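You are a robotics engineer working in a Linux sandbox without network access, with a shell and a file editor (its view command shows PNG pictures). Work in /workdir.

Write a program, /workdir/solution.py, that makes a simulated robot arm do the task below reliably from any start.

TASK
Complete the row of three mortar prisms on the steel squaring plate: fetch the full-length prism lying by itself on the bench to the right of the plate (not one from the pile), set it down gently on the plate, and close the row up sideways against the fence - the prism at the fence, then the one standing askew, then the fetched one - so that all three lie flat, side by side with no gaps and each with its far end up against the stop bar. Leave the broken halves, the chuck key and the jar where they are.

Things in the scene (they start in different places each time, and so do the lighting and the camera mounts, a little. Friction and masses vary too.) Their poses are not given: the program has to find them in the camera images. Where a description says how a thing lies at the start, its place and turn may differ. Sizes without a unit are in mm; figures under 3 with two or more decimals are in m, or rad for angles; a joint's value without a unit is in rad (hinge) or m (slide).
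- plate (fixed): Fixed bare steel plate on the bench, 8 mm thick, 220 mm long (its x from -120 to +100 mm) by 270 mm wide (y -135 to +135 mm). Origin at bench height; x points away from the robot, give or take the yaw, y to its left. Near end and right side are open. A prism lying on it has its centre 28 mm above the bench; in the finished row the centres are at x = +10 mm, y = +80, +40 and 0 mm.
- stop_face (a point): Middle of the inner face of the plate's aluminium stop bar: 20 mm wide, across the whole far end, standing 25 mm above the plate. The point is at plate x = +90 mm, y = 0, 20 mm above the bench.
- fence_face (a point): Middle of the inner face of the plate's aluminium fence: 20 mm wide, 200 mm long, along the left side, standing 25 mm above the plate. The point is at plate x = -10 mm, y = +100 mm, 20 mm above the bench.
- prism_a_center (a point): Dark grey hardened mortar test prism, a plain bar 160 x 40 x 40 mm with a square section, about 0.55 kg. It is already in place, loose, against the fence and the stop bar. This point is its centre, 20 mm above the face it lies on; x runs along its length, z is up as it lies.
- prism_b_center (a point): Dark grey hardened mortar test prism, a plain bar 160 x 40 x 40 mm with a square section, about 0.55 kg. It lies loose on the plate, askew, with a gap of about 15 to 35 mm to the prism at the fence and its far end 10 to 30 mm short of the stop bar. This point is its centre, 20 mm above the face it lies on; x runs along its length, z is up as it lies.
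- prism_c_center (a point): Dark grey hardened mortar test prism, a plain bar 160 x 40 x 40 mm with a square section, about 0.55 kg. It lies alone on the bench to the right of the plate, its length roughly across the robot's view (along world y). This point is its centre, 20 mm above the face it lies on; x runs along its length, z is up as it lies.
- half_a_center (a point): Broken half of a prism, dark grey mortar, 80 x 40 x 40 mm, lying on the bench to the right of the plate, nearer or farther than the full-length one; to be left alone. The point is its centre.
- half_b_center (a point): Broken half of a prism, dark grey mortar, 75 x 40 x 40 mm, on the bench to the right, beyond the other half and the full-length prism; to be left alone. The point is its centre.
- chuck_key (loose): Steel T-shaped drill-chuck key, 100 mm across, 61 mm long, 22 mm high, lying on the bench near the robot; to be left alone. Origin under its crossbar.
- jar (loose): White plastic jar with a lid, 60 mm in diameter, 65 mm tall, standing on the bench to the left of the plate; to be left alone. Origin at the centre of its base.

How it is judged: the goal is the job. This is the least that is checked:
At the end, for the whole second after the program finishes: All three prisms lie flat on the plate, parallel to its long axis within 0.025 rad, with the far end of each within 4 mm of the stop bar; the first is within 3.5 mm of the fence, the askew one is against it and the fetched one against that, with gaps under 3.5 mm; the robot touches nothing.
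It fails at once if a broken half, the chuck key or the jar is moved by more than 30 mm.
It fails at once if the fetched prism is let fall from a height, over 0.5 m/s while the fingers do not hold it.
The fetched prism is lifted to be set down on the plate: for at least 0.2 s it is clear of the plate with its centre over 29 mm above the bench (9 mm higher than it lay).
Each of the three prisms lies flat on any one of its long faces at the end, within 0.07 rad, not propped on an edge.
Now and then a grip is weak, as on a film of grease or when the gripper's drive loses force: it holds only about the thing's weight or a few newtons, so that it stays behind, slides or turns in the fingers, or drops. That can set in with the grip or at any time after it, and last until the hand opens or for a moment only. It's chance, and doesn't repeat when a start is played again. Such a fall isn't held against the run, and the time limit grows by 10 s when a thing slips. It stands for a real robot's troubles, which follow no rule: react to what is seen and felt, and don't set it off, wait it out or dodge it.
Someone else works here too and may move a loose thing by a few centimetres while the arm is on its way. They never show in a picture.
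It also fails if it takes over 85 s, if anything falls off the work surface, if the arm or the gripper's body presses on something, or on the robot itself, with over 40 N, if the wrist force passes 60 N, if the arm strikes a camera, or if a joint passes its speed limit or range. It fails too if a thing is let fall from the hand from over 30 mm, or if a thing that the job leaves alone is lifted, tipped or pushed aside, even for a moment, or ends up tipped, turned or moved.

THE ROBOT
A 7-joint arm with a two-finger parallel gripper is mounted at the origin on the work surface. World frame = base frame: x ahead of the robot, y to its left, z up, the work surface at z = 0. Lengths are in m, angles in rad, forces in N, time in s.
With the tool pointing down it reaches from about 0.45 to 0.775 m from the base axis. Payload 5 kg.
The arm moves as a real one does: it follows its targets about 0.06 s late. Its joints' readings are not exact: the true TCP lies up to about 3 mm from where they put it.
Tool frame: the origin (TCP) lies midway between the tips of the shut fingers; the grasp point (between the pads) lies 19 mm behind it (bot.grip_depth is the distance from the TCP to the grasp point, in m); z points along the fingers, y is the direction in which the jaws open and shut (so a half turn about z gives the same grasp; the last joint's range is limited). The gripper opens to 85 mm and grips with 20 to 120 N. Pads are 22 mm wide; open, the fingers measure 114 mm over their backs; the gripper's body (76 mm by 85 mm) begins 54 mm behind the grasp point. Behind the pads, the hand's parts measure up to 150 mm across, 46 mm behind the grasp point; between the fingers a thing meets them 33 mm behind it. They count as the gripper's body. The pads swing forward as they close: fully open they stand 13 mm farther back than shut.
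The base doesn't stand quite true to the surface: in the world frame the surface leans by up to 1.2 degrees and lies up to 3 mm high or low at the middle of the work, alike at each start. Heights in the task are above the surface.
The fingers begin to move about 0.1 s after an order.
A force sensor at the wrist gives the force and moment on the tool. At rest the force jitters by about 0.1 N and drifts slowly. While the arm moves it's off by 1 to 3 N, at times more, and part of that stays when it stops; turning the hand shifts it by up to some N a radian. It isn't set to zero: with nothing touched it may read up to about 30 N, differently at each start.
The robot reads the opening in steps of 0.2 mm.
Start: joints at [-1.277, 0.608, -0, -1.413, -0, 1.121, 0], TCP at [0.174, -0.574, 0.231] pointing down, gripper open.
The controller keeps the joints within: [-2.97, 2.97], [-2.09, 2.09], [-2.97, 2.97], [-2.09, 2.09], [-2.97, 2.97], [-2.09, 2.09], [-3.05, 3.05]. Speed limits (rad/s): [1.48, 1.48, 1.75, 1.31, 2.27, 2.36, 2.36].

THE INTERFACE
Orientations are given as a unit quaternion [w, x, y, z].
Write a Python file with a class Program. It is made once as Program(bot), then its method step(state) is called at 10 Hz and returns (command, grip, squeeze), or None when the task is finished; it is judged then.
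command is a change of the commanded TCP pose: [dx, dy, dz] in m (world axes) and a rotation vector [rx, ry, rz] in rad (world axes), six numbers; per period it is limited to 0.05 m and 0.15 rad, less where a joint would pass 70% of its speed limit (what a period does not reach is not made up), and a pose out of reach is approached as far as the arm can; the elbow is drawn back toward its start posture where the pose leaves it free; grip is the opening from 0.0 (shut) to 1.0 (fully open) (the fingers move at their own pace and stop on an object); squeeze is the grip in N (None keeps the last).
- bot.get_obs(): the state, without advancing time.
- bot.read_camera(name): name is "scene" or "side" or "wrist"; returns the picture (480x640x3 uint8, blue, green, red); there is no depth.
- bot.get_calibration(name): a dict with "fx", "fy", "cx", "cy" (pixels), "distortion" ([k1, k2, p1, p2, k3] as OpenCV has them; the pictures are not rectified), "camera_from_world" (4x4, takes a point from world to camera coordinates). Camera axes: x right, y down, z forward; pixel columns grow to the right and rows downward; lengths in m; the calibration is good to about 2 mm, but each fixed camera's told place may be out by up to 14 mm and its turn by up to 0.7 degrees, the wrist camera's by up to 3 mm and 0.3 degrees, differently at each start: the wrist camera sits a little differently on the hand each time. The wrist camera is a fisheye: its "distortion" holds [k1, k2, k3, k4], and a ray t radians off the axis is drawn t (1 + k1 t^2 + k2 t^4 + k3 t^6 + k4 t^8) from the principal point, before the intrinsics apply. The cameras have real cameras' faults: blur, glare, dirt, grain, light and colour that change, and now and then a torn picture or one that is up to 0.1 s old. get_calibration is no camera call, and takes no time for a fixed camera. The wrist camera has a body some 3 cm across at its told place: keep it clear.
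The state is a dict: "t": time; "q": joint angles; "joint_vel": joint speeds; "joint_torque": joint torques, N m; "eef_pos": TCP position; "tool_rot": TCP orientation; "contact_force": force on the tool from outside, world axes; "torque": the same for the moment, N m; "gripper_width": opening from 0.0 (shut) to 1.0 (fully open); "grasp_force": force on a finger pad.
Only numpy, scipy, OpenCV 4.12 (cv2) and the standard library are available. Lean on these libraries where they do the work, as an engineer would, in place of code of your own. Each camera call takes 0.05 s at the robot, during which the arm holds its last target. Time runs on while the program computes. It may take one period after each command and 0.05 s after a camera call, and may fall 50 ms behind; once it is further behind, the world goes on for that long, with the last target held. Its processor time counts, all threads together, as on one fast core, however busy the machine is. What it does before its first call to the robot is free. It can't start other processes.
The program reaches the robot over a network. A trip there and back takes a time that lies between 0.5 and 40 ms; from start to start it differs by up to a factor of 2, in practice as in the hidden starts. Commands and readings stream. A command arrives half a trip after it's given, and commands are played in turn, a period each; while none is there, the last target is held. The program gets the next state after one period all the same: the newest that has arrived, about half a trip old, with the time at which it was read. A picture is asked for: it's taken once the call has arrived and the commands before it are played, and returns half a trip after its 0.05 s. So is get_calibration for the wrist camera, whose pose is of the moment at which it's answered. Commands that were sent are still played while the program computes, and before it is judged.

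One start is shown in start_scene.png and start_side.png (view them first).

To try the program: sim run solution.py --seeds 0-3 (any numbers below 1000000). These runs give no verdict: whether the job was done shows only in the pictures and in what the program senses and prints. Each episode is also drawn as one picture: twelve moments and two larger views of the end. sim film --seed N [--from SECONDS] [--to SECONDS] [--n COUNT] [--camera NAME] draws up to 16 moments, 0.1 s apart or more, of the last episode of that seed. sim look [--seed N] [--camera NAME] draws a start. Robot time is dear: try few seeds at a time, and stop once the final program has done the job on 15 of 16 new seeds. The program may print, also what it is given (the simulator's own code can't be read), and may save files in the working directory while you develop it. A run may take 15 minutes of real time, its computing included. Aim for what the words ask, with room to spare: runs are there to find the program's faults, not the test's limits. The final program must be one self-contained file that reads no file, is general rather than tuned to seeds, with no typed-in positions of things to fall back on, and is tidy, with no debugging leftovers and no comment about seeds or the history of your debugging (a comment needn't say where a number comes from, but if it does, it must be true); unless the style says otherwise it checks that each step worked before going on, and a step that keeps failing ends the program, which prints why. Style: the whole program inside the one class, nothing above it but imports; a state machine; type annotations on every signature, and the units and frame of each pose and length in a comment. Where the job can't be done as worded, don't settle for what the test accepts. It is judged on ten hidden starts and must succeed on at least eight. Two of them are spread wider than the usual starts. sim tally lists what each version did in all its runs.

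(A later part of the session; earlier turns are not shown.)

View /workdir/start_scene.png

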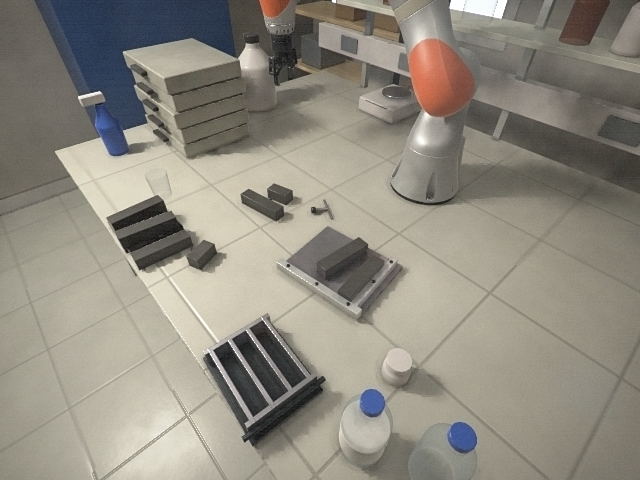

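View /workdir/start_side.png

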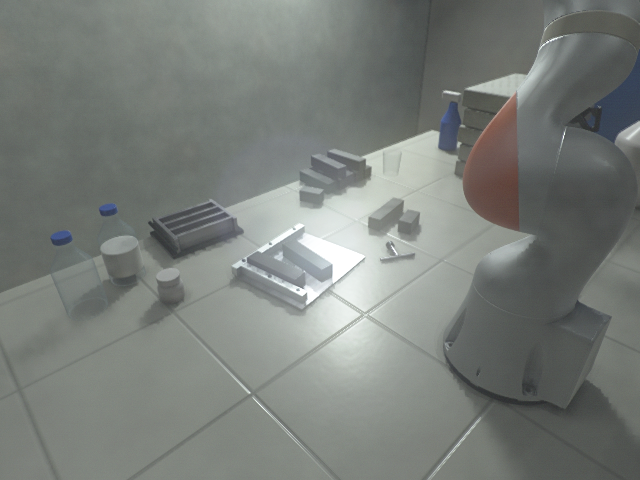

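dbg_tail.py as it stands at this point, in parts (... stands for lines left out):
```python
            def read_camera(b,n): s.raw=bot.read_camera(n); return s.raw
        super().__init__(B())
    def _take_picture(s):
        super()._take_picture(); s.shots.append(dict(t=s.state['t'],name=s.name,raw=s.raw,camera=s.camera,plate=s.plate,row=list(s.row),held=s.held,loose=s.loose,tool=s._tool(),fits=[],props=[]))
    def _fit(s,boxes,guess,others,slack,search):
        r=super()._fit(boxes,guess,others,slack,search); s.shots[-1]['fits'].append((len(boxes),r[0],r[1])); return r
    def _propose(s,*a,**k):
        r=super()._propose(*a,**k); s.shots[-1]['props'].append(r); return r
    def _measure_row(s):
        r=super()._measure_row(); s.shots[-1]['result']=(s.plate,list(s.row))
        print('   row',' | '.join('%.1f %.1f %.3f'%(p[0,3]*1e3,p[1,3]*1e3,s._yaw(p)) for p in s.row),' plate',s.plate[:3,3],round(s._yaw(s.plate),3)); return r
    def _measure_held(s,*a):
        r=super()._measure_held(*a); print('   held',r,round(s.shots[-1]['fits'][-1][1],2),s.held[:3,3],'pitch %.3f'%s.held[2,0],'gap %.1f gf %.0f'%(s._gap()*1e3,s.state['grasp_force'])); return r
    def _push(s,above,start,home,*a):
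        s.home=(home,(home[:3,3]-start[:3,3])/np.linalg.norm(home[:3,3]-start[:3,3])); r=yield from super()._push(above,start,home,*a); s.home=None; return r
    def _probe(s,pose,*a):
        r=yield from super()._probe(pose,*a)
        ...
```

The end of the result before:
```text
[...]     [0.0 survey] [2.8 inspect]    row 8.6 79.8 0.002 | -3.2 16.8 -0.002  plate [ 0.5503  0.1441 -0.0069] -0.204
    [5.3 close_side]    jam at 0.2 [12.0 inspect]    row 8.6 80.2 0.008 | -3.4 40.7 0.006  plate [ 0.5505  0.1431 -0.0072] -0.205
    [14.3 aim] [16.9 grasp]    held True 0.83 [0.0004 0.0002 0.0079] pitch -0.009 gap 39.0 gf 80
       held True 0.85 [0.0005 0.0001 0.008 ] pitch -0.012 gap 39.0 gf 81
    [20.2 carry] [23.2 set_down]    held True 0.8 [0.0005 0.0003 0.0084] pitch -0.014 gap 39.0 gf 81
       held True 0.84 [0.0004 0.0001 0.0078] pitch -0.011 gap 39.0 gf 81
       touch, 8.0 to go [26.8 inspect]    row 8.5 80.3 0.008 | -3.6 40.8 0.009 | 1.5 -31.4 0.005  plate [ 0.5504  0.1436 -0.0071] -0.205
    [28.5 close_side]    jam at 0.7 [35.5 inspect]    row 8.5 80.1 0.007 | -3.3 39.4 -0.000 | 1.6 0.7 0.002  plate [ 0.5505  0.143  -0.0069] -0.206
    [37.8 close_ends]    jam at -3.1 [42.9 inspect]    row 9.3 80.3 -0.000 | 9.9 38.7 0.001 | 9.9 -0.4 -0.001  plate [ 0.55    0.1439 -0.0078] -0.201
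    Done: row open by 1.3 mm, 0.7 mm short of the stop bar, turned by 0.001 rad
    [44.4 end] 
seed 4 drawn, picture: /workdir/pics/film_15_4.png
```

```bash
cd /workdir; cat > ov.py <<'E'
import pickle,sys,numpy as np,cv2
from solution import Program
def mk(cal):
    p=Program.__new__(Program); p._prepare_camera(cal); return p
def load(p,s):
    class B:
        def read_camera(b,n): return s['raw']
        def get_calibration(b,n): return {'camera_from_world':s['camera']}
    p.bot=B(); p._take_picture(); p.plate=s['plate']; p.row=list(s['row']); p.held=s['held']; p.loose=s['loose']
def draw(p,items,z=2):
    g=np.exp(p.image)-15
    o=cv2.cvtColor(cv2.resize(np.clip(g*170/np.percentile(g,80),0,255).astype(np.uint8),None,fx=z,fy=z,interpolation=cv2.INTER_CUBIC),cv2.COLOR_GRAY2BGR)
    for i,(b,T) in enumerate(items):
        if b is p.SHUT_HAND: continue
        for pc in p._project(T,p._visible_edges(b,T,items[:i]+items[i+1:])):
            q=(pc.mean(0)+.5)*z-.5; cv2.circle(o,tuple((q*16).astype(int)),20,(0,0,255) if b is p.PLATE else (0,255,0),-1,cv2.LINE_AA,4)
    return o
def run(k): return pickle.load(open(f'data/run_{k}.pkl','rb'))
if __name__=='__main__':
    out=[]
    for k in (3,7):
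        L,shots,cal=run(k); p=mk(cal)
        s=[s for s in shots if s['name']=='set_down'][0]; load(p,s)
        out.append(draw(p,[(p.PRISM,s['fits'][-1][2]),(p.SHUT_HAND,s['tool'])])[200:900,500:1300])
    for k in (3,0):
        L,shots,cal=run(k); p=mk(cal)
        s=shots[-1]; load(p,s); P,row=s['result']
        out.append(draw(p,[(p.PLATE,P)]+[(p.PRISM,P@r) for r in row])[140:840,560:1360])
    cv2.imwrite('pics/t.png',np.vstack([np.hstack(out[:2]),np.hstack(out[2:])]))
E
python3 ov.py; python3 tr.py 7 20.3 23; python3 shots.py 0 0 1 2 | head -3; cp pics/t.png pics/t1.png; python3 ov.py
```

View /workdir/pics/t.png

View /workdir/pics/t1.png

```text

20.38 grasp [ 426.4 -189.3   26.2] err [ 0.  -0.   0.1] F [0. 0. 0.] w 38.9 gf 81
20.48 carry [ 426.3 -189.3   26.2] err [ 0.1 -0.   5.1] F [-0.4  0.1 -0.4] w 38.9 gf 81
20.69 carry [ 426.2 -189.2   27.3] err [ 0.2 -0.2 14. ] F [-0.4  0.  -1.6] w 38.9 gf 81
20.79 carry [ 426.2 -189.2   33.3] err [ 2.2  3.2 19.1] F [ 0.6  0.8 -1.2] w 38.9 gf 81
20.89 carry [ 426.6 -188.5   43.4] err [ 6.1 10.3 20.1] F [-0.9 -0.1 -0.5] w 38.9 gf 81
20.99 carry [ 429.1 -184.3   54.6] err [10.4 18.1 15.1] F [-0.6 -1.  -0.3] w 38.9 gf 81
21.09 carry [ 434.1 -175.8   64.6] err [14.7 26.   6.2] F [-0.8 -1.1  0.4] w 38.9 gf 81
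21.19 carry [ 441.5 -162.9   69.7] err [17.2 30.4  1. ] F [-0.4 -0.9  1.1] w 38.9 gf 81
21.29 carry [ 450.9 -146.4   70.7] err [17.7 31.2  0.1] F [ 0.2  0.4 -0.9] w 38.9 gf 81
21.39 carry [ 460.7 -128.9   70.7] err [17.7 31.1  0.1] F [ 0.3  1.1 -0.7] w 38.9 gf 81
21.49 carry [ 470.6 -111.6   70.6] err [17.7 31.1  0.1] F [-1.8  0.1  0.5] w 38.9 gf 81
21.59 carry [480.4 -94.2  70.6] err [17.8 31.1  0.1] F [-0.6  0.  -1.5] w 38.9 gf 81
21.69 carry [490.3 -76.9  70.6] err [17.8 31.1  0.1] F [-0.1 -0.6  1. ] w 38.9 gf 81
21.79 carry [500.2 -59.5  70.6] err [17.7 31.1  0.1] F [ 0.3 -0.6  0.8] w 39.2 gf 42
21.89 carry [510.1 -42.2  70.6] err [17.8 31.1  0.1] F [-0.1 -0.6  1.1] w 38.4 gf 85
21.99 carry [519.9 -24.9  70.6] err [17.8 31.1  0.1] F [-0.6  1.3  0.6] w 38.4 gf 85
22.09 carry [529.8  -7.5  70.6] err [15.3 26.8  0.2] F [-1.2 -0.   0.1] w 38.4 gf 85
22.19 carry [539.1   9.   70.6] err [10.9 18.9  0.1] F [0.6 2.2 0.3] w 38.4 gf 85
22.29 carry [546.   21.2  70.6] err [ 6.5 11.1  0.1] F [ 0.7 -0.1 -0. ] w 38.4 gf 85
22.39 carry [550.4  28.9  70.6] err [2.1 3.3 0.2] F [0.4 1.2 0.2] w 38.4 gf 85
22.49 carry [552.4  32.3  70.6] err [ 0.1 -0.1  0.2] F [ 0.5  1.1 -0.3] w 38.4 gf 85
22.59 set_down [552.4  32.3  70.6] err [ 0.1 -0.1 -0.2] F [-0.3  0.3 -0.1] w 38.4 gf 85
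22.81 set_down [552.3  32.3  70.5] err [ 0.2  0.  -0.6] F [-0.5  0.6 -0.2] w 38.4 gf 85
22.91 set_down [552.4  32.3  70.1] err [ 0.   0.  -0.6] F [0.2 0.6 0.1] w 38.4 gf 85
2.8 survey [[0.48, 0.44]] [(3, 0.31), (3, 0.35), (3, 0.2), (3, 0.19)]
4.4 survey [[0.59, 0.43], [0.77, 0.52, 0.44, 0.39]] [(3, 0.5), (3, 0.49), (3, 0.28), (3, 0.26), (1, 0.63), (1, 0.54), (1, 0.27), (1, 0.7)]
6.3 inspect [[0.66, 0.58, 0.39, 0.32, 0.31, 0.31]] [(3, 0.37), (3, 0.37), (1, 0.74), (1, 0.53), (3, 0.37), (3, 0.37), (1, 0.71), (1, 0.54)]
```

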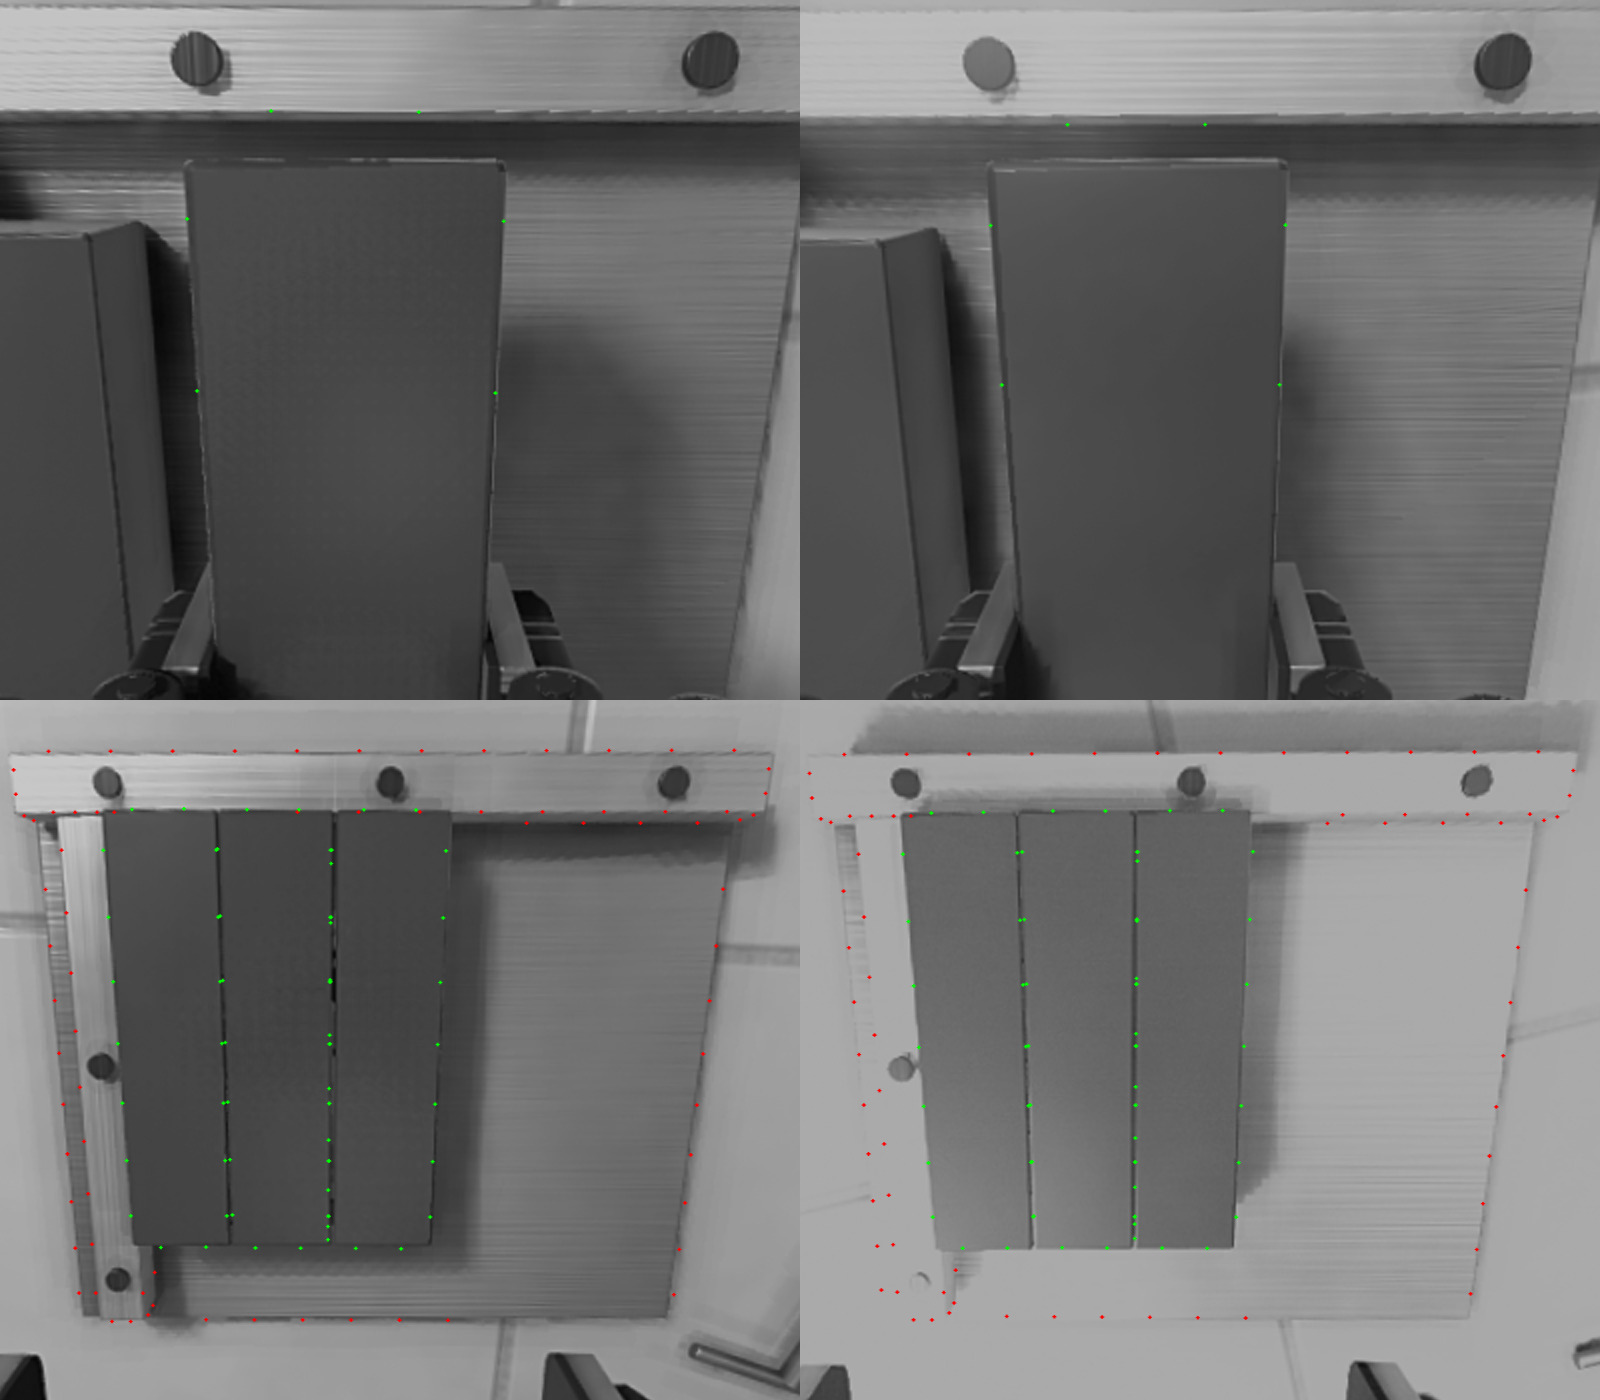

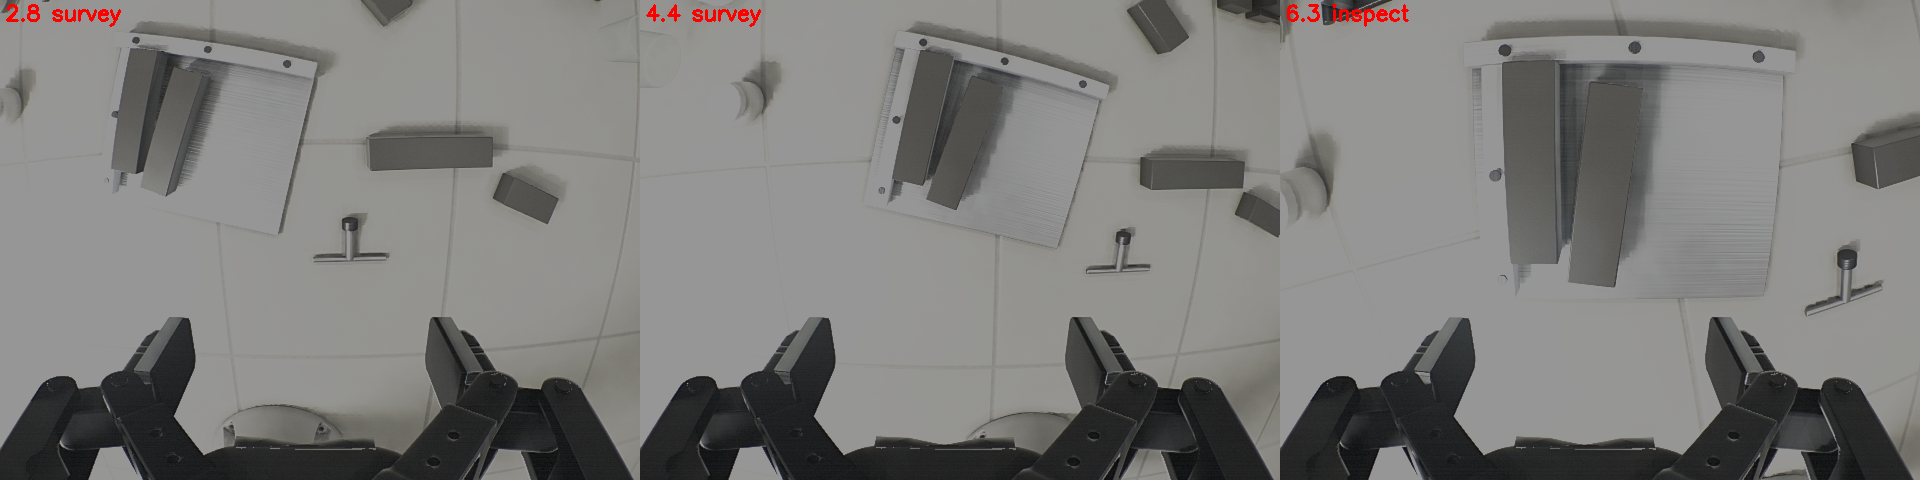

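```bash
cd /workdir; cp solution.py v1.py; python3 - <<'E'
import re
s=open('solution.py').read()
def rep(a,b):
    global s
    assert s.count(a)==1,(s.count(a),a); s=s.replace(a,b)
def block(start,end,new):
    global s
    i=s.index(start); j=s.index(end,i); s=s[:i]+new+s[j:]
rep("""    PLATE_TOP = 0.008 ""","""    # Centres of the 10 mm bolt heads on the bars, m, plate frame.
    BOLTS = np.array([[0.1, -0.1, 0.035], [0.1, 0.0, 0.035], [0.1, 0.1, 0.035],
                      [0.0, 0.11, 0.035], [-0.09, 0.11, 0.035]])
    PLATE_TOP = 0.008 """)
rep("""    # m, body frame.
    PLATE_LINES""","""    # m, body frame. The plate's includes the prism at the fence, which shows even in glare.
    PLATE_LINES""")
rep("(1, -0.12, 0.0, 0.27, 0.008))","(1, -0.12, 0.0, 0.27, 0.008),\n                   (0, 0.10, 0.01, 0.16, 0.048), (1, -0.07, 0.08, 0.04, 0.048))")
rep("IN_HAND = np.array([0.02, 0.003, 0.02, 0.01, 0.1, 0.02])","IN_HAND = np.array([0.001, 0.003, 0.02, 0.005, 0.2, 0.01])")
block("    CREEP_SPEED","    def __init__","""    CREEP_SPEED = 0.004             # m/s, downward onto a surface, where the arm is stiffest
    CLEAR_HEIGHT = 0.085            # m above the bench at which the tips pass over things
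    CARRY_HEIGHT = 0.065            # m above the bench, underside of the carried prism
    NARROW_OPENING = 0.056          # m between the pads, to slip over a prism and off it
    GRIP_FORCE = 80.0               # N
    JAM_FORCE = 18.0                # N, well above the friction of sliding prisms
    BUMP_FORCE = 10.0               # N, where no hard contact is expected
    ROW_TOLERANCE = 0.0025          # m, plate x and y
    YAW_TOLERANCE = 0.015           # rad, about plate z
    LAST_PUSH_TIME = 76.0           # s, after which another push would not fit in
    MAX_VISITS = {"survey": 4, "inspect": 16, "close_side": 6, "close_ends": 3,
                  "search": 3, "aim": 7, "grasp": 5}

""")
rep("""        self.state: dict = bot""","""        bolt_rim = 0.0053 * np.array([[np.cos(a), np.sin(a), 0] for a in np.arange(9) * np.pi / 4])
        bolt_edges = self.BOLTS[:, None, None] + np.stack([bolt_rim[:-1], bolt_rim[1:]], 1)
        # Models to fit: the solid and its edges in short pieces, m, body frame.
        self.plate_model = (self.PLATE, np.vstack([self._cut_edges(self.PLATE, 0.022), *bolt_edges]))
        self.prism_model = (self.PRISM, self._cut_edges(self.PRISM, 0.022))
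        self.held_model = (self.PRISM, self._cut_edges(self.PRISM, 0.008))

        self.state: dict = bot""")
rep("self.squeeze = 60.0                         # N","self.squeeze = self.GRIP_FORCE              # N")
rep("""        self.delivered = False                      # it has been brought to the plate
""","""        self.lifted = False                         # it has left its place on the bench
        self.placed = False                         # it lies on the plate
        self.clutter = np.empty((0, 3))             # points on things about the bench, m, world
        self.rechecked = False                      # the coming push has been put off once
""")
block("        guesses = self._propose(self._pose(x + 0.05","    def _state_inspect",'''        guesses = self._propose(self._pose(x + 0.05, y + 0.05), self.PLATE_LINES,
                                np.arange(-0.7, 0.71, 0.035), 0.28, 0.003, 2)
        quality, plate = max((self._fit_plate(pose, []) for _, pose in guesses),
                             key=lambda fit: fit[0])
        if quality < 0.33 or np.linalg.norm(plate[:2, 3]) > 0.75:
            return self._retry("survey", "the plate is not in sight")
        self.plate = plate
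        self.loose = self._find_loose(self._right_of_plate(), 0.26)
        self.clutter = self._find_clutter(self._right_of_plate())
        return "inspect"

''')
rep("needed = 3 if self.delivered else 2","needed = 3 if self.placed else 2")
rep("""            if self.delivered and len(self.row) == 2:
                self.delivered = False
""","""            if self.placed and len(self.row) == 2:
                self.placed = False
""")
block("        self.delivered = True\n        if turned","        self.trouble = (f","""        self.placed = turned[2] < 0.6 and places[2, 0] > -0.05 and places[2, 1] > -0.125
        if not self.placed:
            self.loose = self.plate @ self.row[2]
            return self._retry("aim", "the fetched prism lies too badly to be pushed home")
""")
rep('''(f"row open by {1000 * apart.max():.1f} mm, {1000 * short.max():.1f} mm "
                        f"short of the stop bar, turned by {turned.max():.3f} rad")''','''(f"the row is seen {1000 * apart.max():.1f} mm open, {1000 * short.max():.1f} "
                        f"mm short of the stop bar and {turned.max():.3f} rad out of line")''')
block("        start, height = flank - 0.012","    def _state_close_ends",'''        start, height = flank - 0.011, self.PLATE_TOP + 0.013
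        if not (yield from self._travel([pusher(start, self.CLEAR_HEIGHT)])):
            return self._retry("inspect", "the side of the row is out of reach")
        self.rechecked = not self.rechecked and not self._still_lies_at(self.plate @ prism)
        if self.rechecked:
            return self._retry("inspect", "the prism to be pushed is not where it was seen")
        return (yield from self._push(pusher(start, height), pusher(closed, height)))

''')
block("        yield from self._push(pusher(start, self.CLEAR_HEIGHT + 0.02)","    def _state_search",'''        if not (yield from self._travel([pusher(start, self.CLEAR_HEIGHT + 0.02)])):
            return self._retry("inspect", "the near end of the row is out of reach")
        return (yield from self._push(pusher(start, height), pusher(self.ROW_X - 0.08, height)))

''')
rep("""            if self.loose is not None:
                return "aim"
""","""            if self.loose is not None:
                self.clutter = self._find_clutter(centre)
                return "aim"
""")
block("    def _state_grasp","    def _state_give_up",'''    def _state_grasp(self) -> Generator:
        """Takes the lone prism near its middle and checks that it comes up with the hand."""
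        prism = self._level(self.loose)
        if self._over_plate(prism[:3, 3], 0.06):
            prism[2, 3] = self.plate[2, 3] + self.PLATE_TOP
        along = self._free_grip(prism)
        if along is None:
            return self._retry("inspect", "there is no room for the fingers beside the prism")
        if not (yield from self._travel([self._tool_pose(prism @ self._pose(along, 0, 0.06))], 0.15)):
            return self._retry("search", "the lone prism is out of reach")
        self.opening = self.NARROW_OPENING
        self.rechecked = not self.rechecked and not self._still_lies_at(self.loose)
        if self.rechecked:
            return self._retry("aim", "the lone prism is not where it was seen")
        yield from self._await_fingers()
        if (yield from self._probe(self._tool_pose(prism @ self._pose(along, 0, 0.008)), 0.05,
                                   self.BUMP_FORCE)):
            return self._retry("aim", "a finger met something beside the prism")
        self.opening, self.squeeze = 0.0, self.GRIP_FORCE
        yield from self._await_fingers()
        if abs(self._gap() - 0.04) > 0.005 or self.state["grasp_force"] < 0.3 * self.GRIP_FORCE:
            yield from self._release()
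            return self._retry("aim", "the fingers have no firm hold on the prism")

        self.held = np.linalg.inv(self._tool()) @ prism
        self.held[1, 3] = 0.0
        seen = self._measure_held()
        gripped, resting = self.held, self.target
        yield from self._travel([self._pose(z=0.018) @ resting], 0.06)
        slid = seen and (not self._measure_held() or self._parting(gripped, self.held) > 0.005)
        if slid or not self._is_holding():
            yield from self._bed_down(resting)
            return self._retry("aim", "the prism slipped as it was lifted")
        self.lifted = True
        return "carry"

    def _state_carry(self) -> Generator:
        """Brings the prism over its place on the plate, passing over as little as it can."""
        goal = self._landing(self.CARRY_HEIGHT)
        while not (yield from self._travel(self._route(goal), 0.2, carrying=True)):
            yield from self._await_fingers()
            if not self._is_holding():
                return "recover"
            if self._parting(self.target, goal) < 0.02:
                break
        return "set_down"

    def _state_set_down(self) -> Generator:
        """Lowers the prism in stages, each after a look at how it sits in the hand."""
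        # Each stage: the underside's height above the plate, m, and the speed, m/s.
        for height, speed in ((0.03, 0.1), (0.007, 0.025)):
            if not self._measure_held():
                break
            if not (yield from self._travel([self._landing(self.PLATE_TOP + height)], speed,
                                            carrying=True)):
                yield from self._await_fingers()
                break
        if not self._is_holding():
            return "recover"
        yield from self._bed_down(self._landing(self.PLATE_TOP - 0.007))
        self.placed, self.loose = True, None
        return "inspect"

    def _state_recover(self) -> Generator:
        """Goes after a prism that has dropped from the fingers."""
        fallen = self._level(self._tool() @ self.held)
        fallen[2, 3] = self.plate[2, 3]
        yield from self._release()
        self.loose = None if self._over_plate(fallen[:3, 3], 0.0) else fallen
        return self._retry("inspect" if self.loose is None else "aim", "the prism has dropped")

''')
rep('''"""Moves through free space and comes to rest. Returns False if the load is lost."""
        for _ in range(3):
            for pose in self._sweep(poses, speed):
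                if carrying and not self._is_gripping():
                    return False
''','''"""Moves through tool poses (world) to rest at the last; returns whether it got there.

        When `carrying`, it stops as soon as the grip is felt to give way.
        """
        for _ in range(3):
            for pose in self._sweep(poses, speed):
                if carrying and not self._is_holding():
                    return False
''')
rep("""            if self._parting(self._tool(), poses[-1]) < 0.002:
                break
            yield from self._wait(1)
            self.target, poses = self._tool(), poses[-1:]
        return True
""","""            if self._parting(self._tool(), poses[-1]) < 0.002:
                return True
            yield from self._wait(1)
            self.target, poses = self._tool(), poses[-1:]
        return False
""")
block("    def _push(","    def _await_fingers",'''    def _push(self, start: np.ndarray, home: np.ndarray) -> Generator:
        """Comes down at `start` and pushes until the prisms jam, which is expected at `home`.

        Both are tool poses, world. Returns the next state.
        """
        if (yield from self._probe(start, 0.06, self.BUMP_FORCE)):
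            return self._retry("inspect", "a finger met something on its way down")
        yield from self._wait(2)
        unloaded = self._force()
        way = home[:3, 3] - start[:3, 3]
        ahead = way / np.linalg.norm(way)
        yield from self._probe(self._pose(*(-0.008 * ahead)) @ home, 0.025, self.BUMP_FORCE, unloaded)
        jammed = yield from self._probe(self._pose(*(0.008 * ahead)) @ home, 0.007, self.JAM_FORCE,
                                        unloaded)
        for _ in range(3):
            yield self._command(self._pose(*(-0.004 * ahead)) @ self.target)
        return "inspect" if jammed else self._retry("inspect", "the push met no firm stop")

    def _bed_down(self, lowest: np.ndarray) -> Generator:
        """Creeps down, at most to a tool pose (world), until the prism lies flat, and lets go."""
        unloaded = self._force()
        if (yield from self._probe(lowest, self.CREEP_SPEED, 4.5, unloaded)):
            # In a light grip, a prism that has touched with one end turns flat.
            self.squeeze = 20.0
            yield from self._wait(2)
            yield from self._probe(lowest, self.CREEP_SPEED, 12.0, unloaded)
        yield from self._release()

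''')
rep("self.opening = 0.058\n","self.opening = self.NARROW_OPENING\n")
rep('''    def _is_gripping(self) -> bool:
        return abs(self._gap() - 0.04) < 0.005
''','''    def _is_holding(self) -> bool:
        return self._gap() > 0.03 and self.state["grasp_force"] > 1.0
''')
rep('''    def _landing(self''','''    def _over_plate(self, points: np.ndarray, margin: float) -> np.ndarray:
        """Whether points (m, world) lie over the plate or within `margin` m of it."""
        local = self._apply(np.linalg.inv(self.plate), points)
        return (np.abs(local[..., :2]) < np.array([0.12, 0.135]) + margin).all(-1)

    def _route(self, goal: np.ndarray) -> list[np.ndarray]:
        """Tool poses (world) up and over to `goal`, such that a dropped prism would hit least."""
        start = self.target.copy()
        start[2, 3] = goal[2, 3]
        bars = np.concatenate([self._apply(self.plate, self.plate_model[1][:, 0]), *(
            self._apply(self.plate @ p, self.prism_model[1][:, 0]) for p in self.row[:2])])
        own = self._apply(np.linalg.inv(self.loose), self.clutter)
        things = np.concatenate([bars[bars[:, 2] > self.plate[2, 3] + 0.025],
                                 self.clutter[(np.abs(own[:, :2]) > [0.11, 0.05]).any(1)]])
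        turn = Rotation.from_matrix(goal[:3, :3] @ start[:3, :3].T).as_rotvec()

        def via(aside: float, share: float) -> np.ndarray:
            """A halfway pose, `aside` m off the straight way in world x, with a share of the turn."""
            pose = self._offset([0, 0, 0, *(share * turn)]) @ start
            pose[:3, 3] = (start[:3, 3] + goal[:3, 3]) / 2 + [aside, 0, 0]
            return pose

        def cost(middle: np.ndarray) -> float:
            """The periods the way takes, those spent over something counted many times."""
            total = 0.0
            for pose in self._sweep([start, middle, goal], 0.2):
                local = self._apply(np.linalg.inv(pose @ self.held), things)
                below = (np.abs(local[:, :2]) < [0.095, 0.04]).all(1).sum()
                total += 1 + min(below, 6) + 20 * (not 0.44 < np.linalg.norm(pose[:2, 3]) < 0.75)
            return total

        return [start, min((via(aside, share) for aside in (0.0, -0.06, 0.06, -0.12, 0.12)
                            for share in (0.5, 0.1, 0.9)), key=cost), goal]

    def _landing(self''')
rep("""            quality, guess = self._fit(self.PLATE, guess, [(self.PRISM, guess @ p) for p in row],
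                                       self.ON_BENCH, search)""","""            quality, guess = self._fit(self.plate_model, guess,
                                       [(self.PRISM, guess @ p) for p in row], self.ON_BENCH, search)""")
rep("if quality < 0.3:\n            return False","if quality < 0.25:\n            return False")
rep("""            if score < 0.4 or len(found) == 3 or any(self._overlap(guess, p) for p in found):
                continue""","""            if len(found) == 2 + self.lifted or any(self._overlap(guess, p) for p in found):
                continue""")
rep("if quality > 0.3 and score + quality > 0.9:","if score > 0.42 and score + quality > 0.92:")
s=s.replace("self._fit(self.PRISM, tool @","self._fit(self.held_model, tool @").replace("self._fit(self.PRISM,","self._fit(self.prism_model,")
rep("            on_plate = (np.linalg.inv(self.plate) @ guess)[1, 3] > -0.135\n            if (np.linalg.norm(guess[:2, 3]) > 0.78 or (on_plate and not row)\n                    or any(self._overlap(guess, p) for p in row)):",
"            if (np.linalg.norm(guess[:2, 3]) > 0.78 or any(self._overlap(guess, p) for p in row)\n                    or (not self.lifted and self._over_plate(guess[:3, 3], 0.0))):")
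block("    def _measure_held","    def _overlap",'''    def _still_lies_at(self, prism: np.ndarray) -> bool:
        """Takes a picture to check that a prism has not been moved from its pose (world)."""
        self._take_picture()
        guesses = self._propose(prism, self.PRISM_LINES, np.array([-0.04, 0.0, 0.04]), 0.05, 0.002,
                                2, dark=True)
        return any(score > 0.3 and np.linalg.norm(pose[:2, 3] - prism[:2, 3]) < 0.006
                   for score, pose in guesses)

    def _measure_held(self) -> bool:
        """Takes a picture and updates the prism's pose in the hand; False if it is not seen."""
        self._take_picture()
        tool = self._tool()
        quality, pose = self._fit(self.held_model, tool @ self.held, [(self.SHUT_HAND, tool)],
                                  self.IN_HAND, {1: 0.004, 2: 0.02, 4: 0.2})
        if quality > 0.45:
            self.held = np.linalg.inv(tool) @ pose
        return quality > 0.45

    def _find_clutter(self, centre: np.ndarray) -> np.ndarray:
        """Points (m, world) about `centre` that stand out darkly from the bench."""
        size, cell = 171, 0.004
        plane = centre @ self._pose(z=0.02)
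        top = self._top_view(cv2.blur(self.image, (3, 3)), plane, size, cell)
        bench = cv2.medianBlur((40 * top).astype(np.uint8), 41) / 40
        rows, columns = np.nonzero((bench - top > 0.2) & (self._top_view(self.clear, plane, size, cell) > 0))
        points = self._apply(plane, np.stack([columns - size // 2, rows - size // 2, 0 * rows], 1) * cell)
        return points[~self._over_plate(points, 0.01)]

    def _free_grip(self, prism: np.ndarray) -> Optional[float]:
        """Where along a prism (pose, world) the picture shows room for both fingers: m, prism x."""
        size, cell = 121, 0.002
        plane = prism @ self._pose(z=0.04)
        top = self._top_view(self.image, plane, size, cell)
        x, y = np.meshgrid(*2 * [(np.arange(size) - size // 2) * cell])
        valid = self._top_view(self.clear, plane, size, cell) > 0
        mortar = np.median(top[(np.abs(x) < 0.07) & (np.abs(y) < 0.015)])
        bench = np.median(top[valid & (np.abs(y) > 0.03)])
        solid = valid & (top < mortar + 0.3 * (bench - mortar))
        beside = (np.abs(y) > 0.028) & (np.abs(y) < 0.046)
        places = (0.0, 0.015, -0.015, 0.03, -0.03, 0.045, -0.045)
        shares = [solid[beside & (np.abs(x - place) < 0.016)].mean() for place in places]
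        return next(place for place, share in zip(places, shares) if share < min(shares) + 0.03)

''')
rep("""        if along is None:
            return self._retry("inspect", "there is no room for the fingers beside the prism")
""","")
rep("def _free_grip(self, prism: np.ndarray) -> Optional[float]:","def _free_grip(self, prism: np.ndarray) -> float:")
block("    def _visible_edges","        pixels = self._project(pose, pieces).astype",'''    @staticmethod
    def _cut_edges(boxes: np.ndarray, length: float) -> np.ndarray:
        """A solid's edges in pieces of about `length` m: n x 2 end points, m, body frame."""
        pieces = []
        for box in boxes:
            for axis in np.flatnonzero(box[1] - box[0] > 0.01):
                low, high = box[:, axis]
                cuts = np.linspace(low + 0.002, high - 0.002, max(2, round((high - low) / length)) + 1)
                for a in box[:, (axis + 1) % 3]:
                    for b in box[:, (axis + 2) % 3]:
                        points = np.roll([(cut, a, b) for cut in cuts], axis, 1)
                        pieces.append(np.stack([points[:-1], points[1:]], 1))
        return np.concatenate(pieces)

    def _visible_edges(self, model: tuple, pose: np.ndarray, others: list) -> np.ndarray:
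        """The edge pieces (m, body frame) of a model at a pose (world) that the camera can see.

        `others` holds the solids and poses (world) of bodies that may hide it.
        """
        boxes, pieces = model
''')
rep("axis=1) > 5)]","axis=1) > 3)]")
rep("def _fit(self, boxes: np.ndarray,","def _fit(self, model: tuple,")
s=s.replace("self._visible_edges(boxes, pose, others)","self._visible_edges(model, pose, others)")
open('solution.py','w').write(s)
d=open('dbg_tail.py').read()
d=d.replace("(len(boxes),","(len(boxes[0]),").replace("s,above,start,home","s,start,home").replace("_push(above,start","_push(start")
d=d.replace("    def _enter(","""    def _free_grip(s,p):
        r=super()._free_grip(p); print('grip at',r,end=' '); return r
    def _route(s,g):
        r=super()._route(g); s.shots[-1]['route']=(r,s.clutter); print('via %.2f'%(r[1][0,3]-(r[0][0,3]+r[2][0,3])/2),end=' '); return r
    def _enter(""").replace("held=s.held,","held=s.held,lifted=s.lifted,")
open('dbg_tail.py','w').write(d)
E
cat > ov.py <<'E'
import pickle,sys,numpy as np,cv2
from solution import Program
np.set_printoptions(precision=4,suppress=True,linewidth=200)
def mk(cal):
    class B:
        def get_calibration(b,n): return cal
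        def get_obs(b): return dict(t=0,eef_pos=[0,0,0],tool_rot=[1,0,0,0])
    return Program(B())
def load(p,s):
    class B:
        def read_camera(b,n): return s['raw']
        def get_calibration(b,n): return {'camera_from_world':s['camera']}
    p.bot=B(); p._take_picture(); p.plate=s['plate']; p.row=list(s['row']); p.held=s['held']; p.loose=s['loose']; p._tool=lambda:s['tool']
    p.lifted=s.get('lifted',False)
def run(k): return pickle.load(open(f'data/run_{k}.pkl','rb'))
def rowstr(p): return ' | '.join('%.1f %.1f %.3f'%(r[0,3]*1e3,r[1,3]*1e3,p._yaw(r)) for r in p.row)
E
cat > t4.py <<'E'
from ov import *
out=[]
for k in (1,3,0,7,4):
    L,shots,cal=run(k); p=mk(cal); lifted=False
    for s in shots:
        load(p,s); p.lifted=lifted
        if s['name']=='survey':
            g=p._propose(p._pose(.55,-.02), p.PLATE_LINES,np.arange(-0.7, 0.71, 0.035), 0.28, 0.003, 2)
            f=[p._fit_plate(T,[]) for _,T in g]; print(k,'survey',[round(a,2) for a,_ in g],[round(a,2) for a,_ in f]); p.plate=f[0][1]
            c=p._find_clutter(p._right_of_plate()); o=cv2.cvtColor((np.exp(p.image)-15).clip(0,255).astype(np.uint8),cv2.COLOR_GRAY2BGR)
            for q in p._project(np.eye(4),c): cv2.circle(o,tuple(q.astype(int)),1,(0,0,255),-1)
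            out.append(o[60:460,200:840])
        if s['name']=='inspect':
            p._measure_row(); print('   ',round(p._fit_plate(p.plate,p.row)[0],2),rowstr(p),p.plate[:3,3],p.plate[2,:2])
        if s['name']=='close_side': print('    still',p._still_lies_at(p.plate@p.row[-1]),[p._still_lies_at(p.plate@p._pose(*d)@p.row[-1]) for d in ((.02,0),(-.02,0),(0,.015),(0,-.02))])
        if s['name']=='aim':
            l=p._find_loose(p._level(p.loose),.07); print('    grip',p._free_grip(p._level(l)))
        if s['name'] in('grasp','set_down'):
            lifted=True; r=p._measure_held(); print('    held',r,p.held[:3,3],round(p.held[2,0],3))
cv2.imwrite('pics/t.png',np.vstack([np.hstack(out[:3]),np.hstack(out[3:6])]))
E
python3 t4.py
```

View /workdir/pics/t.png

```text
1 survey [0.62, 0.52] [0.67, 0.3]
    0.65 9.1 79.7 -0.000 | -21.3 -0.6 0.022 [ 0.5836  0.1031 -0.0037] [-0.0008 -0.0005]
    0.63 9.0 80.3 0.001 | -20.7 41.1 0.010 [ 0.5836  0.1032 -0.0037] [ 0.0017 -0.0001]
    grip 0.0
    held True [-0.0001 -0.0019  0.0082] -0.007
    held True [-0.0002 -0.0018  0.0079] -0.004
    held True [-0.0002 -0.0019  0.0081] -0.005
    held True [-0.0003 -0.0021  0.0079] -0.002
    0.63 9.1 80.2 0.001 | -21.0 41.5 0.005 | 1.2 -30.7 0.006 [ 0.5836  0.1027 -0.0038] [ 0.0025 -0.0001]
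    0.64 9.1 80.2 0.001 | -20.9 39.9 -0.006 | 1.2 -0.6 -0.006 [ 0.5836  0.1031 -0.0037] [0.0031 0.0002]
    0.63 9.2 80.3 0.002 | 9.8 41.0 -0.019 | 9.8 0.0 0.006 [ 0.5836  0.1026 -0.0039] [ 0.0015 -0.0017]
3 survey [0.6, 0.54] [0.68, 0.35]
    0.67 8.8 79.4 -0.000 | -14.6 -89.2 0.114 [ 0.4989  0.1417 -0.0018] [ 0.0011 -0.0021]
    still True [False, False, False, False]
    0.72 8.6 79.7 0.002 | -12.3 41.3 -0.006 [ 0.4989  0.1405 -0.0015] [-0.0049 -0.0104]
    grip -0.045
    grip -0.045
    held True [-0.0001  0.0002  0.0082] -0.011
    held True [-0.      0.0002  0.0083] -0.011
    held True [ 0.     -0.0017 -0.0052] -0.01
    0.68 8.6 79.8 0.001 | -12.4 41.4 -0.005 | -3.7 -31.0 0.003 [ 0.4988  0.141  -0.0014] [-0.0048 -0.0064]
    still True [False, False, False, False]
    0.68 8.6 79.7 0.002 | -12.0 41.4 -0.006 | -3.6 1.4 -0.009 [ 0.4988  0.1404 -0.0012] [-0.0076 -0.0106]
    0.66 8.9 79.8 0.004 | 9.5 41.2 -0.006 | 9.3 1.2 -0.008 [ 0.4986  0.1409 -0.0014] [-0.0077 -0.011 ]
    0.71 9.8 79.7 0.004 | 9.5 41.2 -0.005 | 9.4 1.1 -0.007 [ 0.4985  0.1409 -0.0013] [-0.0074 -0.0129]
0 survey [0.52, 0.45] [0.56, 0.26]
0 survey [0.62, 0.43] [0.61, 0.22]
    0.49 9.4 79.5 0.000 | -9.2 23.8 -0.118 [ 0.5639  0.0837 -0.0026] [0.0088 0.0016]
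    still True [False, False, False, False]
    0.51 9.4 79.7 0.001 | -11.9 40.6 0.012 [ 0.564   0.0828 -0.0028] [ 0.0096 -0.    ]
    grip 0.0
    held True [-0.0002  0.0012  0.008 ] -0.006
    held True [-0.0002  0.0012  0.008 ] -0.005
    held True [-0.0001  0.0011  0.0081] -0.007
    held True [0.     0.001  0.0083] -0.012
    0.45 9.2 79.6 0.002 | -12.1 40.5 0.012 | 1.8 -32.6 0.006 [ 0.5639  0.0835 -0.0028] [0.0096 0.0002]
    still True [False, False, False, False]
    0.48 9.4 79.7 0.000 | -11.7 39.7 -0.007 | 1.9 0.4 0.007 [ 0.564   0.0827 -0.0028] [0.0111 0.0001]
    0.45 9.4 79.6 0.001 | 9.9 39.4 -0.004 | 10.0 0.2 0.009 [ 0.5639  0.0833 -0.0028] [0.0088 0.0007]
7 survey [0.66, 0.53] [0.7, 0.27]
    0.67 9.5 79.6 -0.002 | -20.9 -12.6 0.328 [ 0.5559  0.0646 -0.002 ] [ 0.0059 -0.0088]
    still True [False, False, False, False]
    0.65 9.3 79.7 -0.001 | -12.4 41.2 -0.005 [ 0.556   0.0636 -0.002 ] [ 0.0067 -0.0101]
    grip -0.03
    held True [-0.0001 -0.0008  0.0085] -0.007
    held True [-0.0001 -0.0007  0.0083] -0.005
    held True [ 0.0003 -0.0007  0.0157] -0.007
    0.66 9.9 79.7 -0.001 | -12.5 41.2 -0.005 | -2.1 -31.5 0.002 [ 0.5558  0.0641 -0.0017] [ 0.0028 -0.0082]
    still True [False, False, False, False]
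    0.65 9.5 79.7 -0.001 | -12.5 39.3 -0.004 | -2.1 1.2 -0.008 [ 0.5559  0.0636 -0.0019] [ 0.0044 -0.01  ]
    0.67 9.3 79.7 -0.002 | 9.9 39.2 -0.005 | 9.7 1.1 -0.008 [ 0.5559  0.064  -0.0022] [ 0.0065 -0.0099]
4 survey [0.66, 0.48] [0.71, 0.32]
    0.66 9.0 79.5 -0.000 | -2.8 16.7 -0.003 [ 0.5502  0.1442 -0.0063] [0.003  0.0023]
    still True [False, False, False, False]
    0.66 9.2 79.9 0.004 | -2.8 40.6 0.003 [ 0.5504  0.1432 -0.0065] [ 0.0059 -0.0021]
    grip 0.0
    held True [0.0001 0.0002 0.0075] -0.002
    held True [0.0004 0.0002 0.0078] -0.009
    held True [0.0005 0.0003 0.0083] -0.014
    held True [0.0004 0.0002 0.0078] -0.013
    0.67 9.1 80.0 0.004 | -3.0 40.6 0.005 | 1.8 -31.5 0.004 [ 0.5502  0.1438 -0.0064] [0.0057 0.0003]
    still True [False, False, False, False]
    0.69 9.2 79.8 0.003 | -2.7 39.1 -0.003 | 2.1 0.0 0.011 [ 0.5504  0.1432 -0.0064] [ 0.0051 -0.001 ]
    0.67 9.2 79.8 0.003 | 9.9 39.0 -0.004 | 10.0 -0.2 0.009 [ 0.5502  0.1437 -0.0065] [0.0035 0.0008]
```

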